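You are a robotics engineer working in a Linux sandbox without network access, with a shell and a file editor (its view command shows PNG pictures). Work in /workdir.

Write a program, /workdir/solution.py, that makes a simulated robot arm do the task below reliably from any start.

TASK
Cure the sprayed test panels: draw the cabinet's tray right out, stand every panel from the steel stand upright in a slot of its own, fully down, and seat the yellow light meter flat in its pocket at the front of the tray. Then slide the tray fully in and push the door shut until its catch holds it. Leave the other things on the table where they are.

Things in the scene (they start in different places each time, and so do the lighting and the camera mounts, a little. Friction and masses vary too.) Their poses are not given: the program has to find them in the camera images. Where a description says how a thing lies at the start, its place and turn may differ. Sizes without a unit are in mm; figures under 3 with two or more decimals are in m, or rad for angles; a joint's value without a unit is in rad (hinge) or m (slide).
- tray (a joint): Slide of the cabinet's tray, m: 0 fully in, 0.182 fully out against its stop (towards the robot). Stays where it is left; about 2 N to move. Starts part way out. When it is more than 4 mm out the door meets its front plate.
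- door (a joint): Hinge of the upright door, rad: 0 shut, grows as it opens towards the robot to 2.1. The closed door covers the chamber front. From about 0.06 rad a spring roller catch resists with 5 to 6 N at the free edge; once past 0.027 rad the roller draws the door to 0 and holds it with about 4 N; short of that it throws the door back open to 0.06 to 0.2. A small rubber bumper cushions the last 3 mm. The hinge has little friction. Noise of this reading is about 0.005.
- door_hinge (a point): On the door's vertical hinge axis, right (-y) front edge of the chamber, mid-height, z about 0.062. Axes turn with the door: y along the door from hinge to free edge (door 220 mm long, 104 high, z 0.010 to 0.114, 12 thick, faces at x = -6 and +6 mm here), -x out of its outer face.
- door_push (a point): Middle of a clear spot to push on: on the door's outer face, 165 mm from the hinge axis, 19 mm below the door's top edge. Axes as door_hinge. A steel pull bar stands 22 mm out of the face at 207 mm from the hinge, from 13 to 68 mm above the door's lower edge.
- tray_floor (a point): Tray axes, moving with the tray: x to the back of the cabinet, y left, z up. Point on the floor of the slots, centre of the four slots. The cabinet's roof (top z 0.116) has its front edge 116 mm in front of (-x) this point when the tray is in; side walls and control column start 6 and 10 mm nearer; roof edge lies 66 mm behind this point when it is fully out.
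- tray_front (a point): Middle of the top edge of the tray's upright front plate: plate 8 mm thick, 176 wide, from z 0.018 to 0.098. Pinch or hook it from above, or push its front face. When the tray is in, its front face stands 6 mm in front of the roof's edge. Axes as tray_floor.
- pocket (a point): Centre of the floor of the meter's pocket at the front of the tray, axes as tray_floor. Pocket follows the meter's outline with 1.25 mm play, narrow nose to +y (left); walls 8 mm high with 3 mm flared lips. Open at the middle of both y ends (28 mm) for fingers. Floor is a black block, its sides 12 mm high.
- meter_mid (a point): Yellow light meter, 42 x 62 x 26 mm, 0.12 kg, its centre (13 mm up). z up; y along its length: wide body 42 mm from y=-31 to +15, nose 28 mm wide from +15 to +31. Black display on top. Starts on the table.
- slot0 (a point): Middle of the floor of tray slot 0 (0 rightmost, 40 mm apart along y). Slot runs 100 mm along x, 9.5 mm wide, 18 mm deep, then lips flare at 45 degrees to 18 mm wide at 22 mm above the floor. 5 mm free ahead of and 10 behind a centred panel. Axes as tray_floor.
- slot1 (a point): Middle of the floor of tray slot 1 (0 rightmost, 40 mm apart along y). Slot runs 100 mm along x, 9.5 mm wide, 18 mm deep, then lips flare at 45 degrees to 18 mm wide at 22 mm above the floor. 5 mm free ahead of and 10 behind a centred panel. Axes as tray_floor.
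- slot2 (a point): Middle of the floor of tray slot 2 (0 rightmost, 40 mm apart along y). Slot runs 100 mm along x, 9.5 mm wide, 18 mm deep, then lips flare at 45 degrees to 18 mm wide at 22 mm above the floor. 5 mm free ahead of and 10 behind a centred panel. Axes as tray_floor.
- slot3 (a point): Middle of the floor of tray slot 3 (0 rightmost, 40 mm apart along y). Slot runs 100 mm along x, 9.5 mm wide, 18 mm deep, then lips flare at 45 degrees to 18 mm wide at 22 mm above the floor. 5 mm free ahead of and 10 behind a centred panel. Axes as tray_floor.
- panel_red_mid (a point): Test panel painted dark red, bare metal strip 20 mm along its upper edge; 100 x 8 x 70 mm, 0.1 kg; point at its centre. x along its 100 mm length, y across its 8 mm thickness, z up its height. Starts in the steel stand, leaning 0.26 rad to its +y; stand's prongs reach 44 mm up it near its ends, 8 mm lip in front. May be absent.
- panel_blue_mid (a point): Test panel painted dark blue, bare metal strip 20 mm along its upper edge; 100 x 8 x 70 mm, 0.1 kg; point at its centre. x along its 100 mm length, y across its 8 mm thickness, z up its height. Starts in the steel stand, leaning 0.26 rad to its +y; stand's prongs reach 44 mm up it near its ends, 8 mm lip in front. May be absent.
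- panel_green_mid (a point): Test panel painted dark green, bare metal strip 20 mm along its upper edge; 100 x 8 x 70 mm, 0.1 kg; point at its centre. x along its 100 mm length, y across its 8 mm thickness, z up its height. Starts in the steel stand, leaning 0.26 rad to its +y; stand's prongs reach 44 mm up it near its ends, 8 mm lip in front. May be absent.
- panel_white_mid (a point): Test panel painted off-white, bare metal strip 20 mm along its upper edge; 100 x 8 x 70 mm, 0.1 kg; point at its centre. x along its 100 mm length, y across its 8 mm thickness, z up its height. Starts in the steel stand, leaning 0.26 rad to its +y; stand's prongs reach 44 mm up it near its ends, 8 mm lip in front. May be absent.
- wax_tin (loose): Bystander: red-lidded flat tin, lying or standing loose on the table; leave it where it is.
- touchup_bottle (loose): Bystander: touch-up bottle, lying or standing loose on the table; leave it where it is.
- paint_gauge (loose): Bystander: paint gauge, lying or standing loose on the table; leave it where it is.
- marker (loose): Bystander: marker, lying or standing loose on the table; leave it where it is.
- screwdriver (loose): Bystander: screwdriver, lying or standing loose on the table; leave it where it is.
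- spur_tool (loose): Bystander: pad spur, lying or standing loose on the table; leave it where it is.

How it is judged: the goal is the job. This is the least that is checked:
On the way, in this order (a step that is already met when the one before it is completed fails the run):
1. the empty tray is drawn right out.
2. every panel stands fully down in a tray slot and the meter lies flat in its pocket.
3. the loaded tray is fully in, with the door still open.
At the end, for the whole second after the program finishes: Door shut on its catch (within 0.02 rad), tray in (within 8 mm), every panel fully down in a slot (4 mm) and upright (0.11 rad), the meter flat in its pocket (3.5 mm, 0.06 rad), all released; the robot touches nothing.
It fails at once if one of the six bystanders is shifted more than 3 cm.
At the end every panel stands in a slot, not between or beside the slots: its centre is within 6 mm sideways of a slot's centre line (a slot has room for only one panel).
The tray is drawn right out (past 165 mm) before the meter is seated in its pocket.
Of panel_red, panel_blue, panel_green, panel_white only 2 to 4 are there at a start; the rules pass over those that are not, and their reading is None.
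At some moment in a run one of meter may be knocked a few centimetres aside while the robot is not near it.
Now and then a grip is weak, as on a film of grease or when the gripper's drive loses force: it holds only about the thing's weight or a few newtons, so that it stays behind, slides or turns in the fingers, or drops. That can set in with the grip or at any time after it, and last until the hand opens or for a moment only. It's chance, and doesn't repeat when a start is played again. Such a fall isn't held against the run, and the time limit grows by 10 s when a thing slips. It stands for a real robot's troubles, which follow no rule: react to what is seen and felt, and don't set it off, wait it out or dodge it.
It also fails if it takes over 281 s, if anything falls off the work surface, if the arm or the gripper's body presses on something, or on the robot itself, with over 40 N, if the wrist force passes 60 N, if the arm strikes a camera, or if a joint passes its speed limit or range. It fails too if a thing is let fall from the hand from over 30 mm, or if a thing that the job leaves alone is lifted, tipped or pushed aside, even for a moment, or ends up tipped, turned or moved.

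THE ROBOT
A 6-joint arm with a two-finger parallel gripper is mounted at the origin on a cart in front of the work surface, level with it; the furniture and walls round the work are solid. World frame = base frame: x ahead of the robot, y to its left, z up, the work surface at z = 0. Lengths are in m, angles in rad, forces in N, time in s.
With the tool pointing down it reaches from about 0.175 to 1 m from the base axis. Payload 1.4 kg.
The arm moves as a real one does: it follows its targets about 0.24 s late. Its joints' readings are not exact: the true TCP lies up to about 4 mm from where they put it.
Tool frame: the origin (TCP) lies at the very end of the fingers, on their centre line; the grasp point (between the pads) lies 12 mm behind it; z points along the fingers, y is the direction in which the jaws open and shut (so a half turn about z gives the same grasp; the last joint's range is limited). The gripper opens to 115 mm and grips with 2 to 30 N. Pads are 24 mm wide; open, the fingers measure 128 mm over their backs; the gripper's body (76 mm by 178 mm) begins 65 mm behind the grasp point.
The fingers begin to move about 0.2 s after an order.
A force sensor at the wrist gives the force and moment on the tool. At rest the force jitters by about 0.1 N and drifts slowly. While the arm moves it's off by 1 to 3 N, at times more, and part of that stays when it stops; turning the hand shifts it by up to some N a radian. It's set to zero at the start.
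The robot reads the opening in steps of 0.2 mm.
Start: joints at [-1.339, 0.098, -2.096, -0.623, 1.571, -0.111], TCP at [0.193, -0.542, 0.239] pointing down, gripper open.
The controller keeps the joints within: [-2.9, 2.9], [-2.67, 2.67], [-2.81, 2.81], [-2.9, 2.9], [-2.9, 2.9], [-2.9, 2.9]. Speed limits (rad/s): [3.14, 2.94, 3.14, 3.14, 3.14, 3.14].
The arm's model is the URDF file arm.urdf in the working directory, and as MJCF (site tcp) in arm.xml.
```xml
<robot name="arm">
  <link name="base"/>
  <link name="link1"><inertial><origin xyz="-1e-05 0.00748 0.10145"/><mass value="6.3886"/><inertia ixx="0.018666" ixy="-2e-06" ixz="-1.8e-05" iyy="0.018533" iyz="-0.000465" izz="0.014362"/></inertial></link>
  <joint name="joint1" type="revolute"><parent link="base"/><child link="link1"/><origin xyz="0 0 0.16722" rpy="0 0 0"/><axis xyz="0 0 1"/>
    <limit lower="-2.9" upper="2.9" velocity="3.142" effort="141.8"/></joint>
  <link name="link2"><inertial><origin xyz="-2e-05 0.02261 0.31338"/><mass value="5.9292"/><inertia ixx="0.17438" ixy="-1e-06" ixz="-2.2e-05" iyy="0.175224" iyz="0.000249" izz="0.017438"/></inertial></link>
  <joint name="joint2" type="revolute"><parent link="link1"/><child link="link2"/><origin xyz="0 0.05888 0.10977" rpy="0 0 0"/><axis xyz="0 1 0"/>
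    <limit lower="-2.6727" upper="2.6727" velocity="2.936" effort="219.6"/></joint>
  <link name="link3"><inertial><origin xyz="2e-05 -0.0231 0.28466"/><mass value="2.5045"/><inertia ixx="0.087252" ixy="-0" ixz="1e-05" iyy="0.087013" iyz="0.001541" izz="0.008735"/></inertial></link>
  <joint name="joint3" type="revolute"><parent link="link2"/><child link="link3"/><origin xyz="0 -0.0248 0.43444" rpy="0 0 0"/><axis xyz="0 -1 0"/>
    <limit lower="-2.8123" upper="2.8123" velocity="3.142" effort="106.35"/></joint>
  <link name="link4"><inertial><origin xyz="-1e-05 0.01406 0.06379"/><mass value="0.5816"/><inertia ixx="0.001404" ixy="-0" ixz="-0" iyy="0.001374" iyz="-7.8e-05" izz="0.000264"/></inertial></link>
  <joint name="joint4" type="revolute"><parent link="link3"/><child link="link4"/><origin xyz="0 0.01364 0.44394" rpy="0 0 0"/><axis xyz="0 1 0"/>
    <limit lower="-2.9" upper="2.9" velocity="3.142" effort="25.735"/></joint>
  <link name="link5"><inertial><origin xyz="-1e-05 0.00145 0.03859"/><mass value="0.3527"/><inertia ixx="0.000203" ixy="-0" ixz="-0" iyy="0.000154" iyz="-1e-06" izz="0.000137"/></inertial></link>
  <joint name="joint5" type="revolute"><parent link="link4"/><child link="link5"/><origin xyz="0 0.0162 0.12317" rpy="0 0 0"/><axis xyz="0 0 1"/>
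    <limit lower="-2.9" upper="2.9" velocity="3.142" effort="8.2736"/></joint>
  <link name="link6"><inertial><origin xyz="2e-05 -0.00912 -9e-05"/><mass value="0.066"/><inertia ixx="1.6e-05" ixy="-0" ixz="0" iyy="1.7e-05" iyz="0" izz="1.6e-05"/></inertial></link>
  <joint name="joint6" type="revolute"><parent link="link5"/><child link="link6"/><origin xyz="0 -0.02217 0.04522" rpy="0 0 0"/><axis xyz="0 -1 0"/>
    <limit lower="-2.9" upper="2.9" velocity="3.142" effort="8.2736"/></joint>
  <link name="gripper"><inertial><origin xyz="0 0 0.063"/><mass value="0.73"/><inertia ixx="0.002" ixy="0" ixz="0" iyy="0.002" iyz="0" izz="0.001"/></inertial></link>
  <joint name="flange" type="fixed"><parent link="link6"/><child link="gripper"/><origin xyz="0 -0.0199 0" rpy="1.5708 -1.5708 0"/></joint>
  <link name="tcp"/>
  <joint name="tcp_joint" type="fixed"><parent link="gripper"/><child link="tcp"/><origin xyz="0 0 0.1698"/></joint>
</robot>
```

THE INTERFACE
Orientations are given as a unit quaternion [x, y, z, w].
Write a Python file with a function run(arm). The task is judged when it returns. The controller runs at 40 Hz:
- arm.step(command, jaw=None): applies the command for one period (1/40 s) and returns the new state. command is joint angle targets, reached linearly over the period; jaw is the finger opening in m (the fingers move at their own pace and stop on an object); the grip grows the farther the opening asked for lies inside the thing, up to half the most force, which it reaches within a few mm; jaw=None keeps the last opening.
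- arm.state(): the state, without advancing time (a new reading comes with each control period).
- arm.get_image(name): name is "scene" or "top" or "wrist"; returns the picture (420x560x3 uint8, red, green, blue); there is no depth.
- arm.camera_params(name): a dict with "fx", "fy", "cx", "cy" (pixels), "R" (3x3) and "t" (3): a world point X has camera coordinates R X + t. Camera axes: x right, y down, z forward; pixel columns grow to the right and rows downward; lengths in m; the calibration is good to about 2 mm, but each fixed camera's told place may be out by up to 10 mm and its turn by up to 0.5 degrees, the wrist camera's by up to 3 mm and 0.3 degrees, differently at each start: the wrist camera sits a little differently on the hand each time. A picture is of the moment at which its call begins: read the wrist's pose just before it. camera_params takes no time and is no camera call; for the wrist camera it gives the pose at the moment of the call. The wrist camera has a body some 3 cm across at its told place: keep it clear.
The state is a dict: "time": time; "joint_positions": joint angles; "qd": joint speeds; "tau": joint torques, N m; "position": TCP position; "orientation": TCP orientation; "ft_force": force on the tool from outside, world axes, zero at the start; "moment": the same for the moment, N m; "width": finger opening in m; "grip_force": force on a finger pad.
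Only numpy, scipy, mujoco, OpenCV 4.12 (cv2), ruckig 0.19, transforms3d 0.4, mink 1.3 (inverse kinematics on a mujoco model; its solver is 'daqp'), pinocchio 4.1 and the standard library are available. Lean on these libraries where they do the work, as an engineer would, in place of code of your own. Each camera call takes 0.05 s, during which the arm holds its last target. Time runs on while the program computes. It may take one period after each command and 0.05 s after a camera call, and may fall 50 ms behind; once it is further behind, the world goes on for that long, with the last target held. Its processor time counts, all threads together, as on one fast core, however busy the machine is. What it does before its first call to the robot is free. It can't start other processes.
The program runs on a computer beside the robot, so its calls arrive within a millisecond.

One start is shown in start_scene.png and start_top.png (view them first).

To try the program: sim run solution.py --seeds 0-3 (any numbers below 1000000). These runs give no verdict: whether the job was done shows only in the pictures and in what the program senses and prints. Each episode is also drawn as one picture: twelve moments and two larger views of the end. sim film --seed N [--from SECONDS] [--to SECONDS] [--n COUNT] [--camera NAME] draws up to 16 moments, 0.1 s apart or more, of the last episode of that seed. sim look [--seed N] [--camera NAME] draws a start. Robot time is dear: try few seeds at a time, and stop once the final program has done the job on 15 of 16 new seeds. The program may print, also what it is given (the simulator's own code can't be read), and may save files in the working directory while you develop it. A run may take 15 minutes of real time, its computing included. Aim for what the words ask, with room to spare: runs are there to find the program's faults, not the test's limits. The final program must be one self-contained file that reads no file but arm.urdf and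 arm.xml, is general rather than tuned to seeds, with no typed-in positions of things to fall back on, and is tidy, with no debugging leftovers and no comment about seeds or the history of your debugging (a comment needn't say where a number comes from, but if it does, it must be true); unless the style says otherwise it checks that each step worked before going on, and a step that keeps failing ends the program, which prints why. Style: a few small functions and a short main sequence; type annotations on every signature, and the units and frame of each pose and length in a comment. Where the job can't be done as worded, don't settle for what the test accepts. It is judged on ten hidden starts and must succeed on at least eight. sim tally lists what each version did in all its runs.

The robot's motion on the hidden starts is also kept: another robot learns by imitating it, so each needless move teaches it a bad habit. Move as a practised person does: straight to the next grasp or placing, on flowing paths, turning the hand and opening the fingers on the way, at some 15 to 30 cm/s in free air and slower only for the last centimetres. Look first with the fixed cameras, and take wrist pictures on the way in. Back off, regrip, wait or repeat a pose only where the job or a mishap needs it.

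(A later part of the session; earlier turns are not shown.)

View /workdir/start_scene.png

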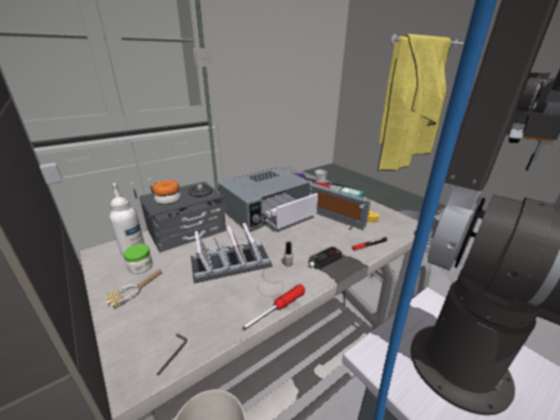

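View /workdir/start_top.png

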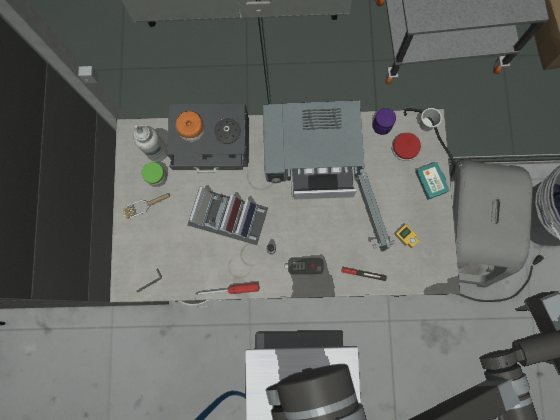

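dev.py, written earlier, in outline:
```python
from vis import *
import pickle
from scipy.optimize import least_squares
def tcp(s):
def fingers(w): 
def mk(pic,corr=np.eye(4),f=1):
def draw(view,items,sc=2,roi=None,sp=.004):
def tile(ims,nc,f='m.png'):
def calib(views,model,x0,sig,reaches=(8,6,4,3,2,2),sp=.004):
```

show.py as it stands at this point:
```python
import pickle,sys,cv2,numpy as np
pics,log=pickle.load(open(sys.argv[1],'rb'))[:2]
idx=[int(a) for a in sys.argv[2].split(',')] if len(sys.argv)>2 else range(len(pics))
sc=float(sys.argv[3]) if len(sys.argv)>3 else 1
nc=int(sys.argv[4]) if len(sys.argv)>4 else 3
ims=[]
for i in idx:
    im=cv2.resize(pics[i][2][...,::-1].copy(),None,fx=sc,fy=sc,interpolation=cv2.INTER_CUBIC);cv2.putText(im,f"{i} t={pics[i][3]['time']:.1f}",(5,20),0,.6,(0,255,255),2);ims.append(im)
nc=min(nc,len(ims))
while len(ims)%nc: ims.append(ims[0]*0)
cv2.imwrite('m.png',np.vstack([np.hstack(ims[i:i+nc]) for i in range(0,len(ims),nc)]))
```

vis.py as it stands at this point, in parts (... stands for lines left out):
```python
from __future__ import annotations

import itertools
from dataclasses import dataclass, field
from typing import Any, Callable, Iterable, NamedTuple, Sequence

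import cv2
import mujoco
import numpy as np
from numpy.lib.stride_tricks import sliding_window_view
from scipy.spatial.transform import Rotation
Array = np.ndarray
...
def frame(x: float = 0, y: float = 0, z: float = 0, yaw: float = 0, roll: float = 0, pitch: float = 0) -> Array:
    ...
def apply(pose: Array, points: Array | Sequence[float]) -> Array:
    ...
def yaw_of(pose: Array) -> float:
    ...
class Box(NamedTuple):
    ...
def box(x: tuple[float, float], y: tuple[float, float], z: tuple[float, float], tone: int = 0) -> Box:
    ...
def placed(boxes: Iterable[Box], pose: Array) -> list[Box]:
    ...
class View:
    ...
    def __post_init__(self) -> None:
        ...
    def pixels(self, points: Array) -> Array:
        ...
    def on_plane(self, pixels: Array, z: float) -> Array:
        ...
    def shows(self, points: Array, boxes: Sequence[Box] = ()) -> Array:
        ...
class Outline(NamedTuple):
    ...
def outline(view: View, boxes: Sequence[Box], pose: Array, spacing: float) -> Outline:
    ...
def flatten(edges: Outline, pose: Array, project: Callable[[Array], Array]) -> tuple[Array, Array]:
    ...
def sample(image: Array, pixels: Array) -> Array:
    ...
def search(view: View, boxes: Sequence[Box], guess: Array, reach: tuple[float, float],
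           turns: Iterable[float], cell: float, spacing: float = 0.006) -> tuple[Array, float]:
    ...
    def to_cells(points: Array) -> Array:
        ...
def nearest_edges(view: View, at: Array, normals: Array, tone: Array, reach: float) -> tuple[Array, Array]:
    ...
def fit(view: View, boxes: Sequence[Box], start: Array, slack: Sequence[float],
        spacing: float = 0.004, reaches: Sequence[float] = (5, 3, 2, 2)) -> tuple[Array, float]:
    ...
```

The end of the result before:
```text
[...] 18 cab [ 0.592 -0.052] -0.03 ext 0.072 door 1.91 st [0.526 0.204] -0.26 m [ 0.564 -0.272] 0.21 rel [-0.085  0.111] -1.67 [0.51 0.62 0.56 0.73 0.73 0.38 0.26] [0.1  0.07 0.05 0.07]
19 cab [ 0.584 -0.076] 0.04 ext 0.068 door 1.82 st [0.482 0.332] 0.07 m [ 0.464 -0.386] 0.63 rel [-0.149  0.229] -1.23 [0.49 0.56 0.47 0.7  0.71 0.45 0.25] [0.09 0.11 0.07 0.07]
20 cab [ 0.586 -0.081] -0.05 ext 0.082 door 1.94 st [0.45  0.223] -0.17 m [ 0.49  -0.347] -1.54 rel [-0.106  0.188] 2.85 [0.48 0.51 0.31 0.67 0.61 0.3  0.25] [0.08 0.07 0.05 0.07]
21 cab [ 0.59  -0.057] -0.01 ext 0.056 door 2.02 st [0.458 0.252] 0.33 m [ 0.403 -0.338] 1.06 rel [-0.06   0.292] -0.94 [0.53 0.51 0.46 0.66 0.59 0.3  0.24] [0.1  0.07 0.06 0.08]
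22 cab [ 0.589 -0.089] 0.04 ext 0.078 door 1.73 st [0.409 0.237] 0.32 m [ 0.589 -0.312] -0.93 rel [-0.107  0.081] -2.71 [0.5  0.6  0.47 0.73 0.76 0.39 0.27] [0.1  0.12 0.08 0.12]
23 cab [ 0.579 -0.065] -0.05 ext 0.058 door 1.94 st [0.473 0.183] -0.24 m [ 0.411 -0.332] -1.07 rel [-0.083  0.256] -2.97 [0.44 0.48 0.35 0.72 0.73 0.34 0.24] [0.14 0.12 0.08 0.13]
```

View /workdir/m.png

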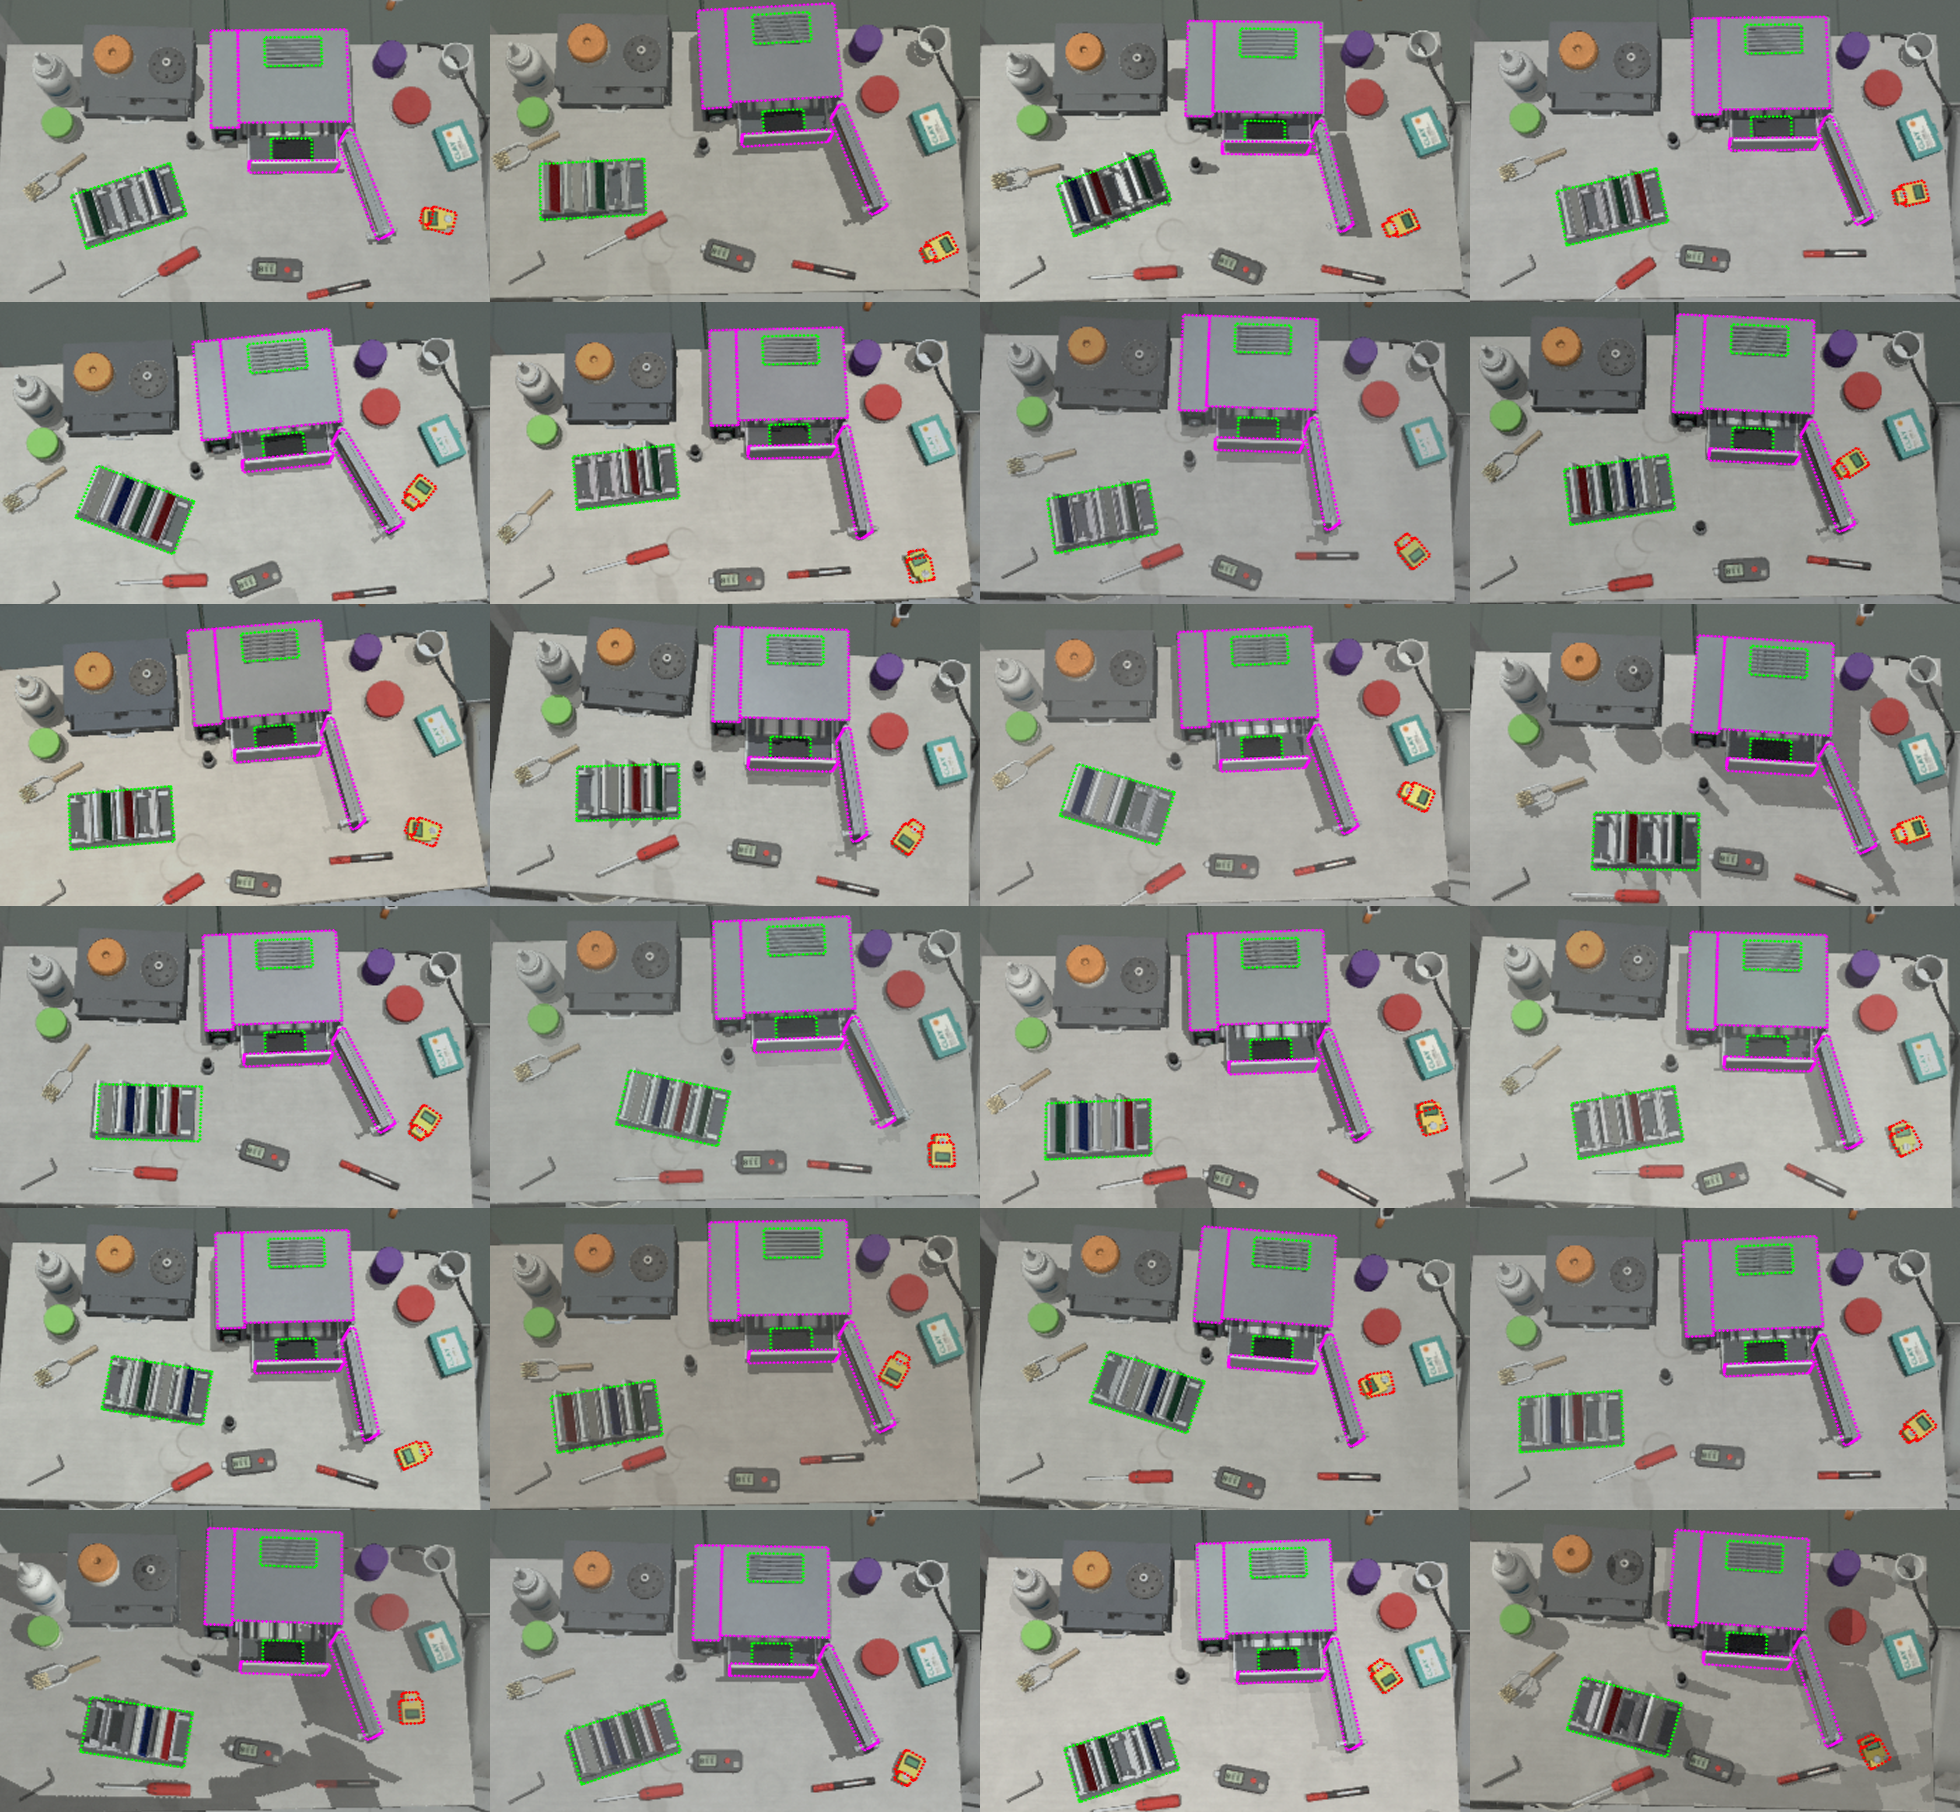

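```bash
cd /workdir; cat > mod.py <<'E'


# ---------------------------------------------------------------- the things
# All their frames have z up. Cabinet and tray share x to the back and y to the left; their origin lies on
# the table under the middle of the slots, for the cabinet with the tray right out.

TRAVEL = 0.182                      # m, of the tray
SLOTS = [frame(0.002, 0.04 * i - 0.06, 0.059) for i in range(4)]  # centres of panels standing in them, tray frame
POCKET = frame(-0.083, 0, 0.036)    # middle of the pocket's floor, tray frame
PLATE_X, PLATE_TOP = -0.118, 0.098  # m, middle and top of the front plate, tray frame
SHELF = frame(0.115, 0, 0.116)      # a clear spot on the roof, cabinet frame
HINGE = frame(0.054, -0.104)        # the shut door, cabinet frame

ROOF = [box((66, 256), (-109, 108), (110, 116)), box((56, 256), (108, 162), (110, 116))]
VENTS = [box((180, 240), (-58, 55), (116, 117), -1)]
PLATE = [box((-122, -114), (-88, 88), (22, 98))]
BLOCK = [box((-112.5, -53.5), (-41.5, 41.5), (24, 36), -1)]
RACK = ([box((-50, 50), (y - 15.25, y + 15.25), (24, 42), 1) for y in (-40, 0, 40)]
        + [box((-50, 50), (side * 64.75, side * 72), (24, 44), 1) for side in (-1, 1)])
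TRAY = PLATE + BLOCK + RACK
DOOR = [box((-6, 6), (6, 220), (10, 113)), box((-6, 6), (6, 220), (113, 114))]  # origin on the table under the hinge
PULL_BAR = [box((-30, -6), (200, 214), (20, 80))]  # door frame
BASE = [box((-57.5, 57.5), (-107, 107), (0, 6), -1)]  # of the stand; origin on the table under its middle
STAND = (BASE + [box((side * 37.5, side * 45.5), (-101, 101), (6, 20), 1) for side in (-1, 1)]
         + [box((-49, 49), (45 * i - 81, 45 * i - 61.5), (21, 25), 1) for i in range(4)])
BAYS = [frame(0, 0.045 * i - 0.0628, 0.0567, roll=-0.26) for i in range(4)]  # panel centres, stand frame
PANEL = [box((-50, 50), (-4, 4), (15, 35)), box((-50, 50), (-4, 4), (-35, 15))]  # strip, paint; origin central
METER = [box((-21, 21), (-31, 15), (0, 26), 1), box((-14, 14), (15, 31), (0, 26), 1),
         box((-16, 16), (-23, -4), (26, 26.5), -1)]  # body, nose, display; origin under its centre
E
cat > rob.py <<'E'


# ---------------------------------------------------------------- the robot
# The hand frame is the tool frame turned over: origin at the TCP, z up the fingers, x towards the camera.

PERIOD = 0.025                       # s
FAST, NEAR, CREEP = 0.27, 0.1, 0.02  # m/s: in free air, among things, feeling for a stop
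TURN_RATE = 1.4                      # rad/s
BUMP = 22.0                          # N; more than this ends a move
TURN_OVER = np.diag([1.0, -1.0, -1.0, 1.0])
BODY = box((-38, 38), (-89, 89), (77, 140))  # of the gripper, hand frame


class Failure(Exception):
    """A step did not work."""


class Dropped(Failure):
    """The thing has left the fingers."""


def fingers(opening: float) -> list[Box]:
    """The fingers at an opening (m), hand frame."""
    return [box((-14, 14), (side * opening * 500, side * (opening * 500 + 8)), (-1, 77)) for side in (-1, 1)]


def pads(opening: float) -> list[Box]:
    """The black pads at an opening (m), hand frame."""
    return [box((-11, 11), (side * opening * 500, side * (opening * 500 + 2.9)), (0, 46.3), -1) for side in (-1, 1)]


def wrist_angle(hand: Array) -> float:
    """About where the last joint stands (rad) for a world pose of the hand pointing down."""
    base = np.arctan2(hand[1, 3], hand[0, 3]) - np.arcsin(0.064 / np.hypot(*hand[:2, 3]))
    return float((base - yaw_of(hand) + np.pi) % (2 * np.pi) - np.pi)


def coordinates(hand: Array) -> Array:
    """The arguments of frame() for a world pose of the hand, with the yaw wound as the last joint winds it."""
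    yaw, roll, pitch = Rotation.from_matrix(hand[:3, :3]).as_euler("ZXY")
    wound = np.arctan2(hand[1, 3], hand[0, 3]) - wrist_angle(hand)
    return np.array([*hand[:3, 3], yaw + 2 * np.pi * round((wound - yaw) / (2 * np.pi)), roll, pitch])


def at_height(pose: Array, z: float) -> Array:
    """The same world pose at height z (m)."""
    return frame(z=z - pose[2, 3]) @ pose


class Robot:
    """Moves the hand along overlapping smooth strokes, and takes pictures."""

    def __init__(self, arm: Any) -> None:
        self.model = mujoco.MjModel.from_xml_path("arm.xml")
        self.data = mujoco.MjData(self.model)
        self.arm, self.state = arm, arm.state()
        self.data.qpos[:] = self.state["joint_positions"]
        self.plan = coordinates(self.hand)[None]  # the present target, then one for each period to come
        self.jaw = self.state["width"]            # opening asked for, m
        self.held = 0.0                           # width of the thing in the fingers, m
        self.mount = np.eye(4)                    # corrects the wrist camera's told pose, hand frame
        self.top_shift = np.eye(4)                # corrects the top camera's told pose, world

    @property
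    def hand(self) -> Array:
        """Where the hand is, world."""
        pose = frame(*self.state["position"])
        pose[:3, :3] = Rotation.from_quat(self.state["orientation"]).as_matrix()
        return pose @ TURN_OVER

    @property
    def goal(self) -> Array:
        """Where the planned strokes will take the hand, world."""
        return frame(*self.plan[-1])

    def solve(self, hand: Array) -> Array:
        """Joint angles (rad) for a world pose of the hand, by Newton steps from the last ones."""
        tool, jacobian = hand @ TURN_OVER, np.zeros((6, 6))
        for _ in range(2):
            mujoco.mj_kinematics(self.model, self.data)
            mujoco.mj_comPos(self.model, self.data)
            mujoco.mj_jacSite(self.model, self.data, jacobian[:3], jacobian[3:], 0)
            turn = Rotation.from_matrix(tool[:3, :3] @ self.data.site_xmat[0].reshape(3, 3).T).as_rotvec()
            self.data.qpos += np.linalg.solve(jacobian, np.r_[tool[:3, 3] - self.data.site_xpos[0], turn])
        return self.data.qpos.clip(*(self.model.jnt_range * 0.99).T)

    def tick(self) -> None:
        """Run the plan for one period."""
        self.plan = self.plan[1:] if len(self.plan) > 1 else self.plan
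        self.state = self.arm.step(self.solve(frame(*self.plan[0])), self.jaw)
        if self.state["width"] < 0.6 * self.held:
            self.held = 0.0
            self.brake()
            raise Dropped("it slipped out of the fingers")

    def stroke(self, path: Sequence[Array], speed: float) -> Array:
        """Lay a stroke through world poses, at `speed` (m/s), over the plan; returns the way left (m) by period."""
        knots = np.array([self.plan[-1], *map(coordinates, path)])
        legs = np.diff(knots, axis=0)
        lengths = np.maximum(np.linalg.norm(legs[:, :3], axis=1), np.abs(legs[:, 3:]).max(1) * speed / TURN_RATE)
        marks = np.r_[0, np.cumsum(lengths + 1e-9)]
        pace = np.convolve(np.ones(int(marks[-1] / speed / PERIOD) + 1), np.hanning(int(8 + 45 * speed)))
        way = np.cumsum(pace) / pace.sum() * marks[-1]
        shifts = np.array([np.interp(way, marks, axis) for axis in (knots - knots[0]).T]).T
        periods = np.arange(max(len(shifts), len(self.plan)))
        self.plan = self.plan.take(periods, 0, mode="clip") + shifts.take(periods, 0, mode="clip")
        return marks[-1] - way[1:]

    def move(self, *path: Array, speed: float = FAST, lead: float = 0.0) -> None:
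        """Move through world poses; returns `lead` (m) early, so that the next stroke blends in."""
        limit = max(BUMP, np.linalg.norm(self.state["ft_force"]) + 10)
        for left in self.stroke(path, speed):
            self.tick()
            if np.linalg.norm(self.state["ft_force"]) > limit:
                self.halt()
                raise Failure("the hand met something on its way")
            if left <= lead:
                return

    def feel(self, target: Array, force: float = 6.0, speed: float = CREEP) -> bool:
        """Creep to a world pose; stops and returns True if resistance grows by `force` (N) on the way."""
        heading = target[:3, 3] - self.plan[-1, :3]
        heading /= np.linalg.norm(heading)
        before = self.state["ft_force"]
        self.stroke([target], speed)
        for _ in range(len(self.plan) + 10):
            self.tick()
            if (before - self.state["ft_force"]) @ heading > force:
                self.halt()
                return True
        return False

    def halt(self) -> None:
        """Stop where the hand is now."""
        self.plan = np.linspace(self.plan[0], coordinates(self.hand), 4)

    def brake(self) -> None:
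        """Come to rest smoothly on the planned path."""
        steps = np.diff(self.plan[:12], axis=0) * np.linspace(1, 0, 12)[1:len(self.plan[:12]), None]
        self.plan = np.cumsum(np.r_[self.plan[:1], steps], axis=0)

    def arrive(self, within: float) -> None:
        """Run on until the hand is `within` (m) of its goal."""
        for _ in range(len(self.plan) + 30):
            if np.linalg.norm(self.state["position"] - self.plan[-1, :3]) < within:
                return
            self.tick()

    def grip(self, width: float) -> None:
        """Close the fingers on a thing `width` (m) across."""
        self.jaw, firm = 0.0, 0
        for _ in range(45):
            self.tick()
            firm = firm + 1 if abs(self.state["width"] - width) < 0.0025 and self.state["grip_force"] > 8 else 0
            if firm == 2:
                self.held = width
                return
        raise Failure(f"no firm grip: {self.state['grip_force']:.0f} N at {self.state['width'] * 1000:.0f} mm")

    def release(self, opening: float) -> None:
        """Open the fingers to `opening` (m); returns as they let go."""
        self.held, self.jaw = 0.0, opening
        for _ in range(9):
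            self.tick()

    def look(self, camera: str = "wrist") -> View:
        """Take a picture."""
        self.state, told = self.arm.state(), self.arm.camera_params(camera)
        hand, pose = self.hand, np.eye(4)
        pose[:3, :3], pose[:3, 3] = told["R"], told["t"]
        lens = np.array([[told["fx"], 0, told["cx"]], [0, told["fy"], told["cy"]], [0, 0, 1]])
        fix = hand @ self.mount @ np.linalg.inv(hand) if camera == "wrist" else self.top_shift
        screens = placed(fingers(self.state["width"]) + [box((-15, 15), (-89, 89), (75, 100))], hand)
        return View(self.arm.get_image(camera), lens, fix @ np.linalg.inv(pose), screens)

    def calibrate(self) -> None:
        """Find how the wrist camera really sits, from where it sees the pads."""
        view = self.look()
        view.screens = []
        seen, score = fit(view, pads(self.state["width"]), self.hand, [0.003] * 3 + [0.002] * 3,
                          0.002, (12, 8, 5, 3, 2, 2))
        if score < 0.5:
            raise Failure("the wrist camera does not see the pads")
        self.mount = np.linalg.inv(seen) @ self.hand
E
cat > job.py <<'E'


# ---------------------------------------------------------------- seeing the scene

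LEVEL = (0.01, 0.01, 0, 0, 0, 0.05)          # slack of a thing on the table seen from the top camera
CLOSE = (0.004, 0.004, 0.002, 0, 0, 0.02)    # and seen from the wrist


@dataclass
class Scene:
    cabinet: Array  # world
    stand: Array    # world
    drawn: float    # how far the tray is out, m
    swing: float    # how far the door is open, rad
    waiting: list[Array] = field(default_factory=list)  # panels in the stand, right to left, stand frame
    loaded: list[Array] = field(default_factory=list)   # panels in the tray, tray frame

    @property
    def tray(self) -> Array:
        return self.cabinet @ frame(TRAVEL - self.drawn)

    @property
    def door(self) -> Array:
        return self.cabinet @ HINGE @ frame(yaw=self.swing)


def panels(poses: Iterable[Array]) -> list[Box]:
    """The boxes of panels at these poses, in the poses' parent frame."""
    return [b for pose in poses for b in placed(PANEL, pose)]


def need(score: float, least: float, what: str) -> None:
    if score < least:
        raise Failure(f"cannot make out {what} (match {score:.2f})")


def see_door(view: View, scene: Scene, spread: float) -> None:
    """Update the door's angle, looking `spread` (rad) either side of the last one."""
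    door, score = search(view, DOOR, scene.door, (0, 0), np.arange(-spread, spread, 0.012), 0.0015, 0.008)
    if score > 0.2:
        scene.swing = yaw_of(np.linalg.inv(scene.cabinet) @ fit(view, DOOR, door, (0, 0, 0, 0, 0, 0.02), 0.008)[0])


def survey(robot: Robot) -> Scene:
    """Find cabinet, tray, door and stand anywhere in front of the robot, with the top camera."""
    view = robot.look("top")
    cabinet, score = search(view, ROOF + VENTS, frame(0.5), (0.2, 0.4), np.arange(-0.3, 0.31, 0.04), 0.004, 0.012)
    need(score, 0.3, "the cabinet")
    cabinet = fit(view, ROOF, cabinet, LEVEL, 0.008, (3, 2, 1.5))[0]
    stand, score = search(view, BASE, frame(0.55), (0.25, 0.5), np.arange(-0.72, 0.73, 0.08), 0.005, 0.012)
    need(score, 0.4, "the stand")
    stand = fit(view, BASE, stand, LEVEL, 0.006, (3, 2, 1.5))[0]
    view.screens += placed(ROOF, cabinet)
    tray, score = search(view, PLATE + BLOCK, cabinet @ frame(TRAVEL / 2), (TRAVEL / 2, 0), [0], 0.002)
    need(score, 0.25, "the tray")
    scene = Scene(cabinet, stand, TRAVEL - (np.linalg.inv(cabinet) @ tray)[0, 3], 1.75)
    see_door(view, scene, 0.4)
    return scene


def see_tray(view: View, scene: Scene, reach: float) -> None:
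    """Update the cabinet's pose from the tray in a wrist picture, looking `reach` (m) around."""
    view.screens += placed(ROOF, scene.cabinet) + placed(panels(scene.loaded), scene.tray)
    tray = search(view, TRAY, scene.tray, (reach, reach), np.array([-1, 0, 1]) * reach, 0.0012, 0.008)[0]
    tray, score = fit(view, TRAY, tray, CLOSE)
    need(score, 0.3, "the tray")
    scene.cabinet = tray @ frame(scene.drawn - TRAVEL)


def see_stand(view: View, scene: Scene, reach: float) -> None:
    """Update the stand's pose from a wrist picture, looking `reach` (m) around."""
    model = STAND + panels(scene.waiting)
    stand = search(view, model, scene.stand, (reach, reach), np.array([-1.5, 0, 1.5]) * reach, 0.0012, 0.012)[0]
    stand, score = fit(view, model, stand, CLOSE, 0.006)
    need(score, 0.2, "the stand")
    scene.stand = stand


def slide_panel(view: View, panel: Array) -> tuple[Array, float]:
    """A panel's world pose, given all but its place along its own length; and how well it matches."""
    panel, score = search(view, PANEL, panel, (0.008, 0), [0], 0.0007, 0.003)
    return panel, score


def strength(view: View, points: Outline, pose: Array) -> float:
    """Mean strength, 0 to 1, of the picture's edges under an outline at `pose` (world)."""
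    if len(points.tone) < 4:
        return 0.0
    return float(nearest_edges(view, *flatten(points, pose, view.pixels), points.tone, 2)[1].mean())


def see_panels(view: View, scene: Scene) -> None:
    """List the panels in the stand: those whose outline is stronger than the stand's edges they would hide."""
    empty = outline(view, STAND, scene.stand, 0.004)
    scene.waiting = []
    for bay in BAYS:
        panel = slide_panel(view, scene.stand @ bay)[0]
        hidden = ~view.shows(apply(scene.stand, empty.points), placed(PANEL, panel))
        behind = strength(view, Outline(*(column[hidden] for column in empty)), scene.stand)
        own = strength(view, outline(view, PANEL, panel, 0.004), panel)
        print('bay', round(own, 2), round(behind, 2), hidden.sum())
        if own > behind:
            scene.waiting.append(np.linalg.inv(scene.stand) @ panel)


def in_yellow(view: View) -> View:
    """The same view with yellowness in place of lightness."""
    red, green, blue = cv2.split(cv2.GaussianBlur(view.rgb, (0, 0), 0.8).astype(np.float32))
    view = copy.copy(view)
    view.shade = (np.minimum(red, green) - blue) / (green + 20)
    return view


def find_meter(view: View, z: float) -> Array:
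    """World pose of the meter lying flat at height z (m), anywhere in a picture."""
    view = in_yellow(view)
    red, green = view.rgb[..., 0], view.rgb[..., 1]
    mask = cv2.morphologyEx(np.uint8((view.shade > 0.3) & (abs(red / (green + 1.0) - 1.1) < 0.3)), cv2.MORPH_CLOSE, np.ones((3, 3)))
    found = [(np.eye(4), 0.0)]
    for contour in cv2.findContours(mask, cv2.RETR_EXTERNAL, cv2.CHAIN_APPROX_SIMPLE)[0]:
        if len(contour) > 8:
            centre, sides, angle = cv2.minAreaRect(np.float32(view.on_plane(contour[:, 0], z + 0.02)[:, :2]))
            if 0.03 < min(sides) < 0.07 and 0.04 < max(sides) < 0.09:
                found += [search(view, METER, frame(*centre, z, np.radians(angle + quarter)), (0.008, 0.008),
                                 (-0.3, -0.15, 0, 0.15, 0.3), 0.0015, 0.006) for quarter in (0, 90, 180, 270)]
    meter, score = max(found, key=lambda candidate: candidate[1])
    need(score, 0.25, "the meter")
    return fit(view, METER, meter, (0.004, 0.004, 0, 0, 0, 0.15), 0.003, (4, 3, 2, 2))[0]


# ---------------------------------------------------------------- the job

CLEAR = 0.15                     # m, TCP height at which the empty hand passes over everything
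CARRY = 0.178                    # m, and with a panel
PANEL_GRIP = frame(z=0.016)      # the hand on a panel's bare strip, panel frame
METER_GRIP = frame(z=0.011)      # the hand on the meter's ends, meter frame


def draw_tray(robot: Robot, scene: Scene) -> None:
    """Take the front plate loosely between the fingers and draw the tray out against its stop."""
    pinch = frame(PLATE_X, 0, PLATE_TOP - 0.014, -np.pi / 2)
    robot.jaw = 0.03
    robot.move(at_height(scene.tray @ pinch, CLEAR + 0.01), lead=0.002)
    view, guess = robot.look(), scene.cabinet
    see_tray(copy.copy(view), scene, 0.025)
    robot.top_shift = frame(*(scene.cabinet - guess)[:2, 3]) @ robot.top_shift
    scene.stand = frame(*(scene.cabinet - guess)[:2, 3]) @ scene.stand
    view.screens = view.screens[:3]
    roof = search(view, ROOF, scene.cabinet, (0.012, 0), [0], 0.0007)[0]
    scene.drawn += (np.linalg.inv(scene.cabinet) @ roof)[0, 3]
    scene.cabinet = roof
    robot.move(scene.tray @ frame(z=0.03) @ pinch, lead=0.015)
    robot.move(scene.tray @ pinch, speed=NEAR)
    robot.release(0.0105)
    robot.move(scene.cabinet @ frame(0.004) @ pinch, speed=0.17, lead=0.001)
    stopped = robot.feel(scene.cabinet @ frame(-0.008) @ pinch, speed=0.015)
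    short = (np.linalg.inv(scene.cabinet) @ robot.hand)[0, 3] - PLATE_X
    print('pull', stopped, short)
    robot.release(0.024)
    robot.move(at_height(robot.goal, CARRY), lead=0.06)
    if not stopped or abs(short) > 0.008:
        raise Failure("the tray did not come out to its stop")
    scene.drawn = TRAVEL


def count_panels(robot: Robot, scene: Scene) -> None:
    """Look over the stand on the way to it."""
    robot.move(scene.stand @ frame(0, -0.055, CARRY), lead=0.002)
    view = robot.look()
    see_stand(view, scene, 0.02)
    see_panels(view, scene)
    if len(scene.waiting) < 2:
        raise Failure("fewer than two panels are seen in the stand")


def take_panel(robot: Robot, scene: Scene) -> None:
    """Lift the rightmost panel out of the stand."""
    robot.jaw = 0.024
    over = scene.stand @ scene.waiting[0] @ PANEL_GRIP
    robot.move(over @ frame(z=0.08), lead=0.04)
    robot.move(over @ frame(z=0.04), speed=0.15, lead=0.005)
    view = robot.look()
    see_stand(view, scene, 0.004)
    grasp = scene.stand @ scene.waiting[0] @ PANEL_GRIP
    robot.move(grasp, speed=NEAR)
    robot.arrive(0.008)
    robot.grip(0.008)
    robot.move(grasp @ frame(z=0.105), speed=0.2, lead=0.05)
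    scene.waiting.pop(0)


def place_panel(robot: Robot, scene: Scene, slot: Array) -> None:
    """Stand the panel in the hand in a slot (tray frame)."""
    robot.move(at_height(scene.tray @ slot, CARRY), lead=0.03)
    robot.move(scene.tray @ slot @ PANEL_GRIP @ frame(z=0.05), speed=0.2, lead=0.004)
    view = robot.look()
    view.screens += placed(PANEL, robot.hand @ np.linalg.inv(PANEL_GRIP))
    see_tray(view, scene, 0.006)
    seat = scene.tray @ slot @ PANEL_GRIP
    robot.move(seat @ frame(z=0.028), speed=NEAR, lead=0.004)
    robot.move(seat @ frame(z=0.004), speed=0.06, lead=0.001)
    touched = robot.feel(seat @ frame(z=-0.005))
    print('place', touched, robot.hand[2, 3] - seat[2, 3], robot.state['ft_force'])
    robot.release(0.022)
    robot.move(at_height(seat, CLEAR), lead=0.04)
    robot.look()
    scene.loaded.append(slot)


def clearance(hand: Array, scene: Scene) -> float:
    """Least distance (m) from the underside of the gripper's body, at a world pose of the hand, to the cabinet and door."""
    grid = np.mgrid[-1:1:5j, -1:1:13j, -1:0:2j].reshape(3, -1).T
    points = apply(hand @ BODY.pose, grid * BODY.half)
    return min(float(np.linalg.norm((np.abs(apply(np.linalg.inv(b.pose), points)) - b.half).clip(0), axis=1).min())
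               for b in placed(DOOR + PULL_BAR, scene.door) + placed([box((56, 256), (-109, 162), (0, 116))], scene.cabinet))


def meter_grip(meter: Array, scene: Scene) -> Array:
    """The hand's pose in the meter's frame: on its ends if there is room, or else as upright as room allows."""
    grips = [METER_GRIP] + [frame(0, shift, 0.011, yaw, 0, pitch) for pitch in (0, 0.25, -0.25, 0.5, -0.5, 0.7, -0.7)
                            for shift, yaw in ((-0.005, np.pi / 2), (-0.005, -np.pi / 2), (0, np.pi), (0, 0))]
    reachable = [grip for grip in grips if abs(wrist_angle(meter @ grip)) < 2.75]
    for grip in reachable:
        if clearance(meter @ grip, scene) > 0.008:
            return grip
    raise Failure("there is no room to grasp the meter")


def take_meter(robot: Robot, scene: Scene, meter: Array) -> Array:
    """Pick up the meter from about this world pose; returns the hand's pose in the meter's frame."""
    grip = meter_grip(meter, scene)
    robot.jaw = 0.082
    robot.move(at_height(meter @ grip, max(CLEAR, meter[2, 3] + 0.07)), lead=0.002)
    view = robot.look()
    meter = find_meter(view, meter[2, 3])
    see_door(view, scene, 0.1)
    grip = meter_grip(meter, scene)
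    width = 0.062 if abs(grip[0, 0]) > 0.5 else 0.042
    robot.jaw = width + 0.02
    robot.move(at_height(meter @ grip, robot.goal[2, 3]), lead=0.02)
    robot.move(meter @ frame(z=0.03) @ grip, lead=0.015)
    robot.move(meter @ grip, speed=NEAR)
    robot.arrive(0.008)
    robot.grip(width)
    robot.move(at_height(meter @ grip, max(CLEAR, meter[2, 3] + 0.04)), lead=0.02)
    return grip


def seat_meter(robot: Robot, scene: Scene) -> None:
    """Bring the meter to its pocket, by way of the roof if it has to be gripped anew."""
    grip = take_meter(robot, scene, find_meter(robot.look("top"), scene.cabinet[2, 3]))
    if grip is not METER_GRIP:
        spot = scene.cabinet @ SHELF @ frame(yaw=-np.pi / 2 * (abs(yaw_of(grip)) > 2)) 
        robot.move(spot @ frame(z=0.03) @ grip, lead=0.01)
        robot.move(spot @ frame(z=0.004) @ grip, speed=NEAR, lead=0.001)
        robot.feel(spot @ frame(z=-0.006) @ grip)
        robot.release(0.082)
        robot.move(spot @ frame(z=0.06) @ grip, lead=0.035)
        grip = take_meter(robot, scene, spot)
    robot.move(at_height(scene.tray @ POCKET, CLEAR), lead=0.01)
    robot.move(at_height(scene.tray @ POCKET, 0.12), speed=0.15, lead=0.003)
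    view = robot.look()
    view.screens += placed(METER, robot.hand @ np.linalg.inv(grip))
    see_tray(view, scene, 0.004)
    seat = scene.tray @ POCKET @ grip
    robot.move(seat @ frame(z=0.018), speed=0.15, lead=0.004)
    robot.move(seat @ frame(z=0.004), speed=0.05, lead=0.001)
    touched = robot.feel(seat @ frame(z=-0.005))
    print('seat', touched, robot.hand[2, 3] - seat[2, 3], robot.state['ft_force'])
    robot.release(0.074)
    robot.move(at_height(seat, 0.125), lead=0.015)
    robot.look()


def push_tray(robot: Robot, scene: Scene) -> None:
    """Push the tray home by its front plate."""
    push = frame(PLATE_X - 0.004 - 0.013, 0, PLATE_TOP - 0.02)
    robot.jaw = 0.002
    robot.move(at_height(scene.tray @ frame(-0.012) @ push, 0.125), lead=0.008)
    robot.move(scene.tray @ frame(-0.012) @ push, speed=0.2, lead=0.012)
    robot.move(scene.tray @ frame(0.004) @ push, speed=0.06, lead=0.003)
    home = scene.cabinet @ frame(TRAVEL) @ push
    robot.move(home @ frame(-0.006), speed=0.17, lead=0.001)
    stopped = robot.feel(home @ frame(0.006), speed=0.015)
    short = -(np.linalg.inv(home) @ robot.hand)[0, 3]
    print('push', stopped, short)
    robot.move(home @ frame(-0.02), speed=NEAR, lead=0.012)
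    if not stopped or short > 0.005:
        raise Failure("the tray did not go fully in")
    scene.drawn = 0.0


def on_door(scene: Scene, swing: float) -> Array:
    """World pose of the shut hand against the door's outer face when that stands at `swing` (rad)."""
    finger = 0.013 * abs(np.cos(swing)) + 0.008 * abs(np.sin(swing))
    return scene.cabinet @ HINGE @ frame(yaw=swing) @ frame(-0.006 - finger, 0.165, 0.095, -swing)


def shut_door(robot: Robot, scene: Scene) -> None:
    """Reach over the door, swing it to, press it past its catch and see that it stays."""
    behind = on_door(scene, scene.swing + 0.13)
    robot.move(at_height(robot.goal, 0.14), lead=0.04)
    robot.move(at_height(behind, 0.14), lead=0.008)
    robot.move(behind, speed=0.2, lead=0.01)
    robot.move(on_door(scene, scene.swing - 0.05), speed=0.08, lead=0.006)
    robot.move(*(on_door(scene, swing) for swing in np.linspace(scene.swing - 0.05, 0.1, 25)[1:]), speed=0.2, lead=0.002)
    t = robot.feel(on_door(scene, -0.008), 16, 0.03)
    print('door', t, robot.state['ft_force'])
    robot.move(on_door(scene, 0) @ frame(-0.045, -0.02, 0.055), speed=0.2)
    robot.arrive(0.01)
    scene.swing = 0.1
    see_door(robot.look(), scene, 0.2)
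    print('swing', scene.swing)
    if scene.swing > 0.035:
        raise Failure("the catch does not hold the door")


def run(arm: Any) -> None:
    robot = Robot(arm)
    try:
        robot.calibrate()
        scene = survey(robot)
        draw_tray(robot, scene)
        count_panels(robot, scene)
        for slot in SLOTS[-len(scene.waiting):]:
            take_panel(robot, scene)
            place_panel(robot, scene, slot)
        seat_meter(robot, scene)
        push_tray(robot, scene)
        shut_door(robot, scene)
    except Failure as why:
        print(f"Stopped: {why}")
E
cat > hook.py <<'E'


import pickle, time, sys
_run=run; REC=dict(pics=[],log=[],fits=[])
class _Arm:
    def __init__(s,a): s.a=a
    def state(s): return s.a.state()
    def camera_params(s,n): return s.a.camera_params(n)
    def step(s,q,jaw=None):
        st=s.a.step(q,jaw);f=sys._getframe(1);names=[]
        while f and f.f_code.co_name!='run': names.append(f.f_code.co_name);f=f.f_back
        REC['log'].append((names,np.array(q),jaw,st));return st
    def get_image(s,n):
        st=s.a.state();p=s.a.camera_params(n);im=s.a.get_image(n);REC['pics'].append((n,p,im,st));return im
def _wrap(f):
    def g(view,boxes,*a,**k):
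        r=f(view,boxes,*a,**k);REC['fits'].append((len(REC['pics'])-1,f.__name__,sys._getframe(1).f_code.co_name,view.lens,view.pose,[tuple(b) for b in view.screens],[tuple(b) for b in boxes],a[0],r));return r
    return g
fit=_wrap(fit);search=_wrap(search)
def run(arm):
    try: _run(_Arm(arm))
    finally:
        k=int(arm.camera_params('top')['t'][0]*1e7)%100000;print('KEY',k)
        pickle.dump((REC['pics'],REC['log'],REC['fits']),open(f'd/k_{k}.pkl','wb'))
E
sed -i 's/^import itertools/import copy\nimport itertools/' vis.py
cat > go.sh <<'E'
cat vis.py mod.py rob.py job.py > solution.py; cat solution.py hook.py > devsol.py
sim run devsol.py --seeds $1 > o.txt; cat o.txt | grep -v KEY
python - <<'P'
import re,os
for s,k in re.findall(r'seed (\d+): (?!drawn).*?KEY (\d+)',open('o.txt').read(),re.S): os.rename(f'd/k_{k}.pkl',f'd/r{s}.pkl')
P
E
cat > sf.py <<'E'
from dev import *
import sys
pics,log,fits=pickle.load(open(f'd/r{sys.argv[1]}.pkl','rb'))
idx=[int(a) for a in sys.argv[2].split(',')] if len(sys.argv)>2 else range(len(pics))
sc=float(sys.argv[3]) if len(sys.argv)>3 else .9
I=[]
for i in idx:
    F=[f for f in fits if f[0]==i];v=mk(pics[i]);items=[]
    for k,f in enumerate(F):
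        d=np.linalg.inv(f[7])@f[8][0]
        if f[1]=='fit' or f[2] not in('find_meter','<listcomp>'): print(i,round(pics[i][3]['time'],1),f[1],f[2],'%.2f'%f[8][1],f[8][0][:3,3],round(yaw_of(f[8][0]),3),'d',(d[:3,3]*1e3).round(1),round(yaw_of(d),3))
        if f[1]=='fit' or f[2] in('slide_panel','draw_tray'): v=View(pics[i][2],f[3],f[4],[Box(*b) for b in f[5]]);items.append(([Box(*b) for b in f[6]],f[8][0]))
    im=draw(v,items,sc);cv2.putText(im,f"{i} t={pics[i][3]['time']:.1f}",(5,20),0,.6,(0,255,255),2);I.append(im)
tile(I,int(sys.argv[4]) if len(sys.argv)>4 else 4)
E
bash go.sh 0; python sf.py 0
```

View /workdir/m.png

```text
seed 0: ran (19.44 s, 0.12 s of it while the program computed)
  peaks (forces smoothed over 0.04 s; joint_speed as a share of its limit): {'wrist_N': 14.4, 'joint_speed': 0.32}
  printed:
    pull True -0.005323222935392946
    bay 0.81 0.25 84
    bay 0.55 0.61 99
    bay 0.55 0.48 133
    bay 0.74 0.27 85
    place True 0.0007632803405756422 [-3.58363742  0.36480021  6.12360411]
    Stopped: no firm grip: 0 N at 1 mm
seed 0 drawn, picture: /workdir/pics/film_27_0.png
1 run
0 0.0 fit calibrate 0.85 [ 0.192  -0.5401  0.2419] -1.227 d [-1.7 -0.7  3.5] 0.001
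1 0.1 search survey 0.50 [ 0.58  -0.056  0.   ] -0.02 d [ 80. -56.   0.] -0.02
1 0.1 fit survey 0.49 [ 0.5824 -0.0594  0.    ] 0.005 d [ 2.4 -3.4  0. ] 0.025
1 0.1 search survey 0.69 [0.505 0.28  0.   ] 0.32 d [-45. 280.   0.] 0.32
1 0.1 fit survey 0.73 [0.5029 0.2768 0.    ] 0.319 d [-3.  -2.3  0. ] -0.001
1 0.1 search survey 0.49 [ 0.6894 -0.0589  0.    ] 0.005 d [16.  0.  0.] -0.0
1 0.1 search see_door 0.29 [ 0.6368 -0.1632  0.    ] 1.907 d [0. 0. 0.] 0.152
1 0.1 fit see_door 0.38 [ 0.6368 -0.1632  0.    ] 1.905 d [0. 0. 0.] -0.002
2 2.8 search see_tray 0.65 [ 0.6882 -0.0578  0.    ] 0.03 d [-1.2  1.2  0. ] 0.025
2 2.8 fit see_tray 0.58 [ 0.6885 -0.0584 -0.0001] 0.011 d [ 0.3 -0.6 -0.1] -0.019
2 2.8 search draw_tray 0.67 [ 0.5815 -0.0595 -0.0001] 0.011 d [0. 0. 0.] -0.0
3 8.0 search see_stand 0.32 [0.4982 0.2805 0.    ] 0.319 d [-2.4  4.8  0. ] -0.0
3 8.0 fit see_stand 0.40 [0.4981 0.2799 0.001 ] 0.329 d [-0.3 -0.5  1. ] 0.009
3 8.0 search slide_panel 0.44 [0.5164 0.2198 0.0577] 0.329 d [-2.1  0.   0. ] 0.0
3 8.0 search slide_panel 0.27 [0.5098 0.2651 0.0577] 0.329 d [6.3 0.  0. ] 0.0
3 8.0 search slide_panel 0.29 [0.4953 0.3077 0.0577] 0.329 d [ 6.3 -0.  -0. ] 0.0
3 8.0 search slide_panel 0.47 [0.4742 0.348  0.0577] 0.329 d [-0.7 -0.   0. ] 0.0
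4 8.6 search see_stand 0.60 [0.4977 0.2811 0.001 ] 0.329 d [-0.   1.2  0. ] -0.0
4 8.6 fit see_stand 0.54 [0.4976 0.2803 0.0009] 0.329 d [-0.4 -0.7 -0.1] -0.0
5 12.1 search see_tray 0.74 [ 0.5779 -0.0596 -0.0001] 0.017 d [-3.6  0.   0. ] 0.006
5 12.1 fit see_tray 0.69 [ 0.5777 -0.0593 -0.0012] 0.021 d [-0.2  0.2 -1.1] 0.004
7 16.2 search see_stand 0.58 [0.4972 0.2814 0.0009] 0.329 d [0.  1.2 0. ] -0.0
7 16.2 fit see_stand 0.53 [ 0.4972  0.2802 -0.0009] 0.331 d [-0.4 -1.2 -1.7] 0.003
```

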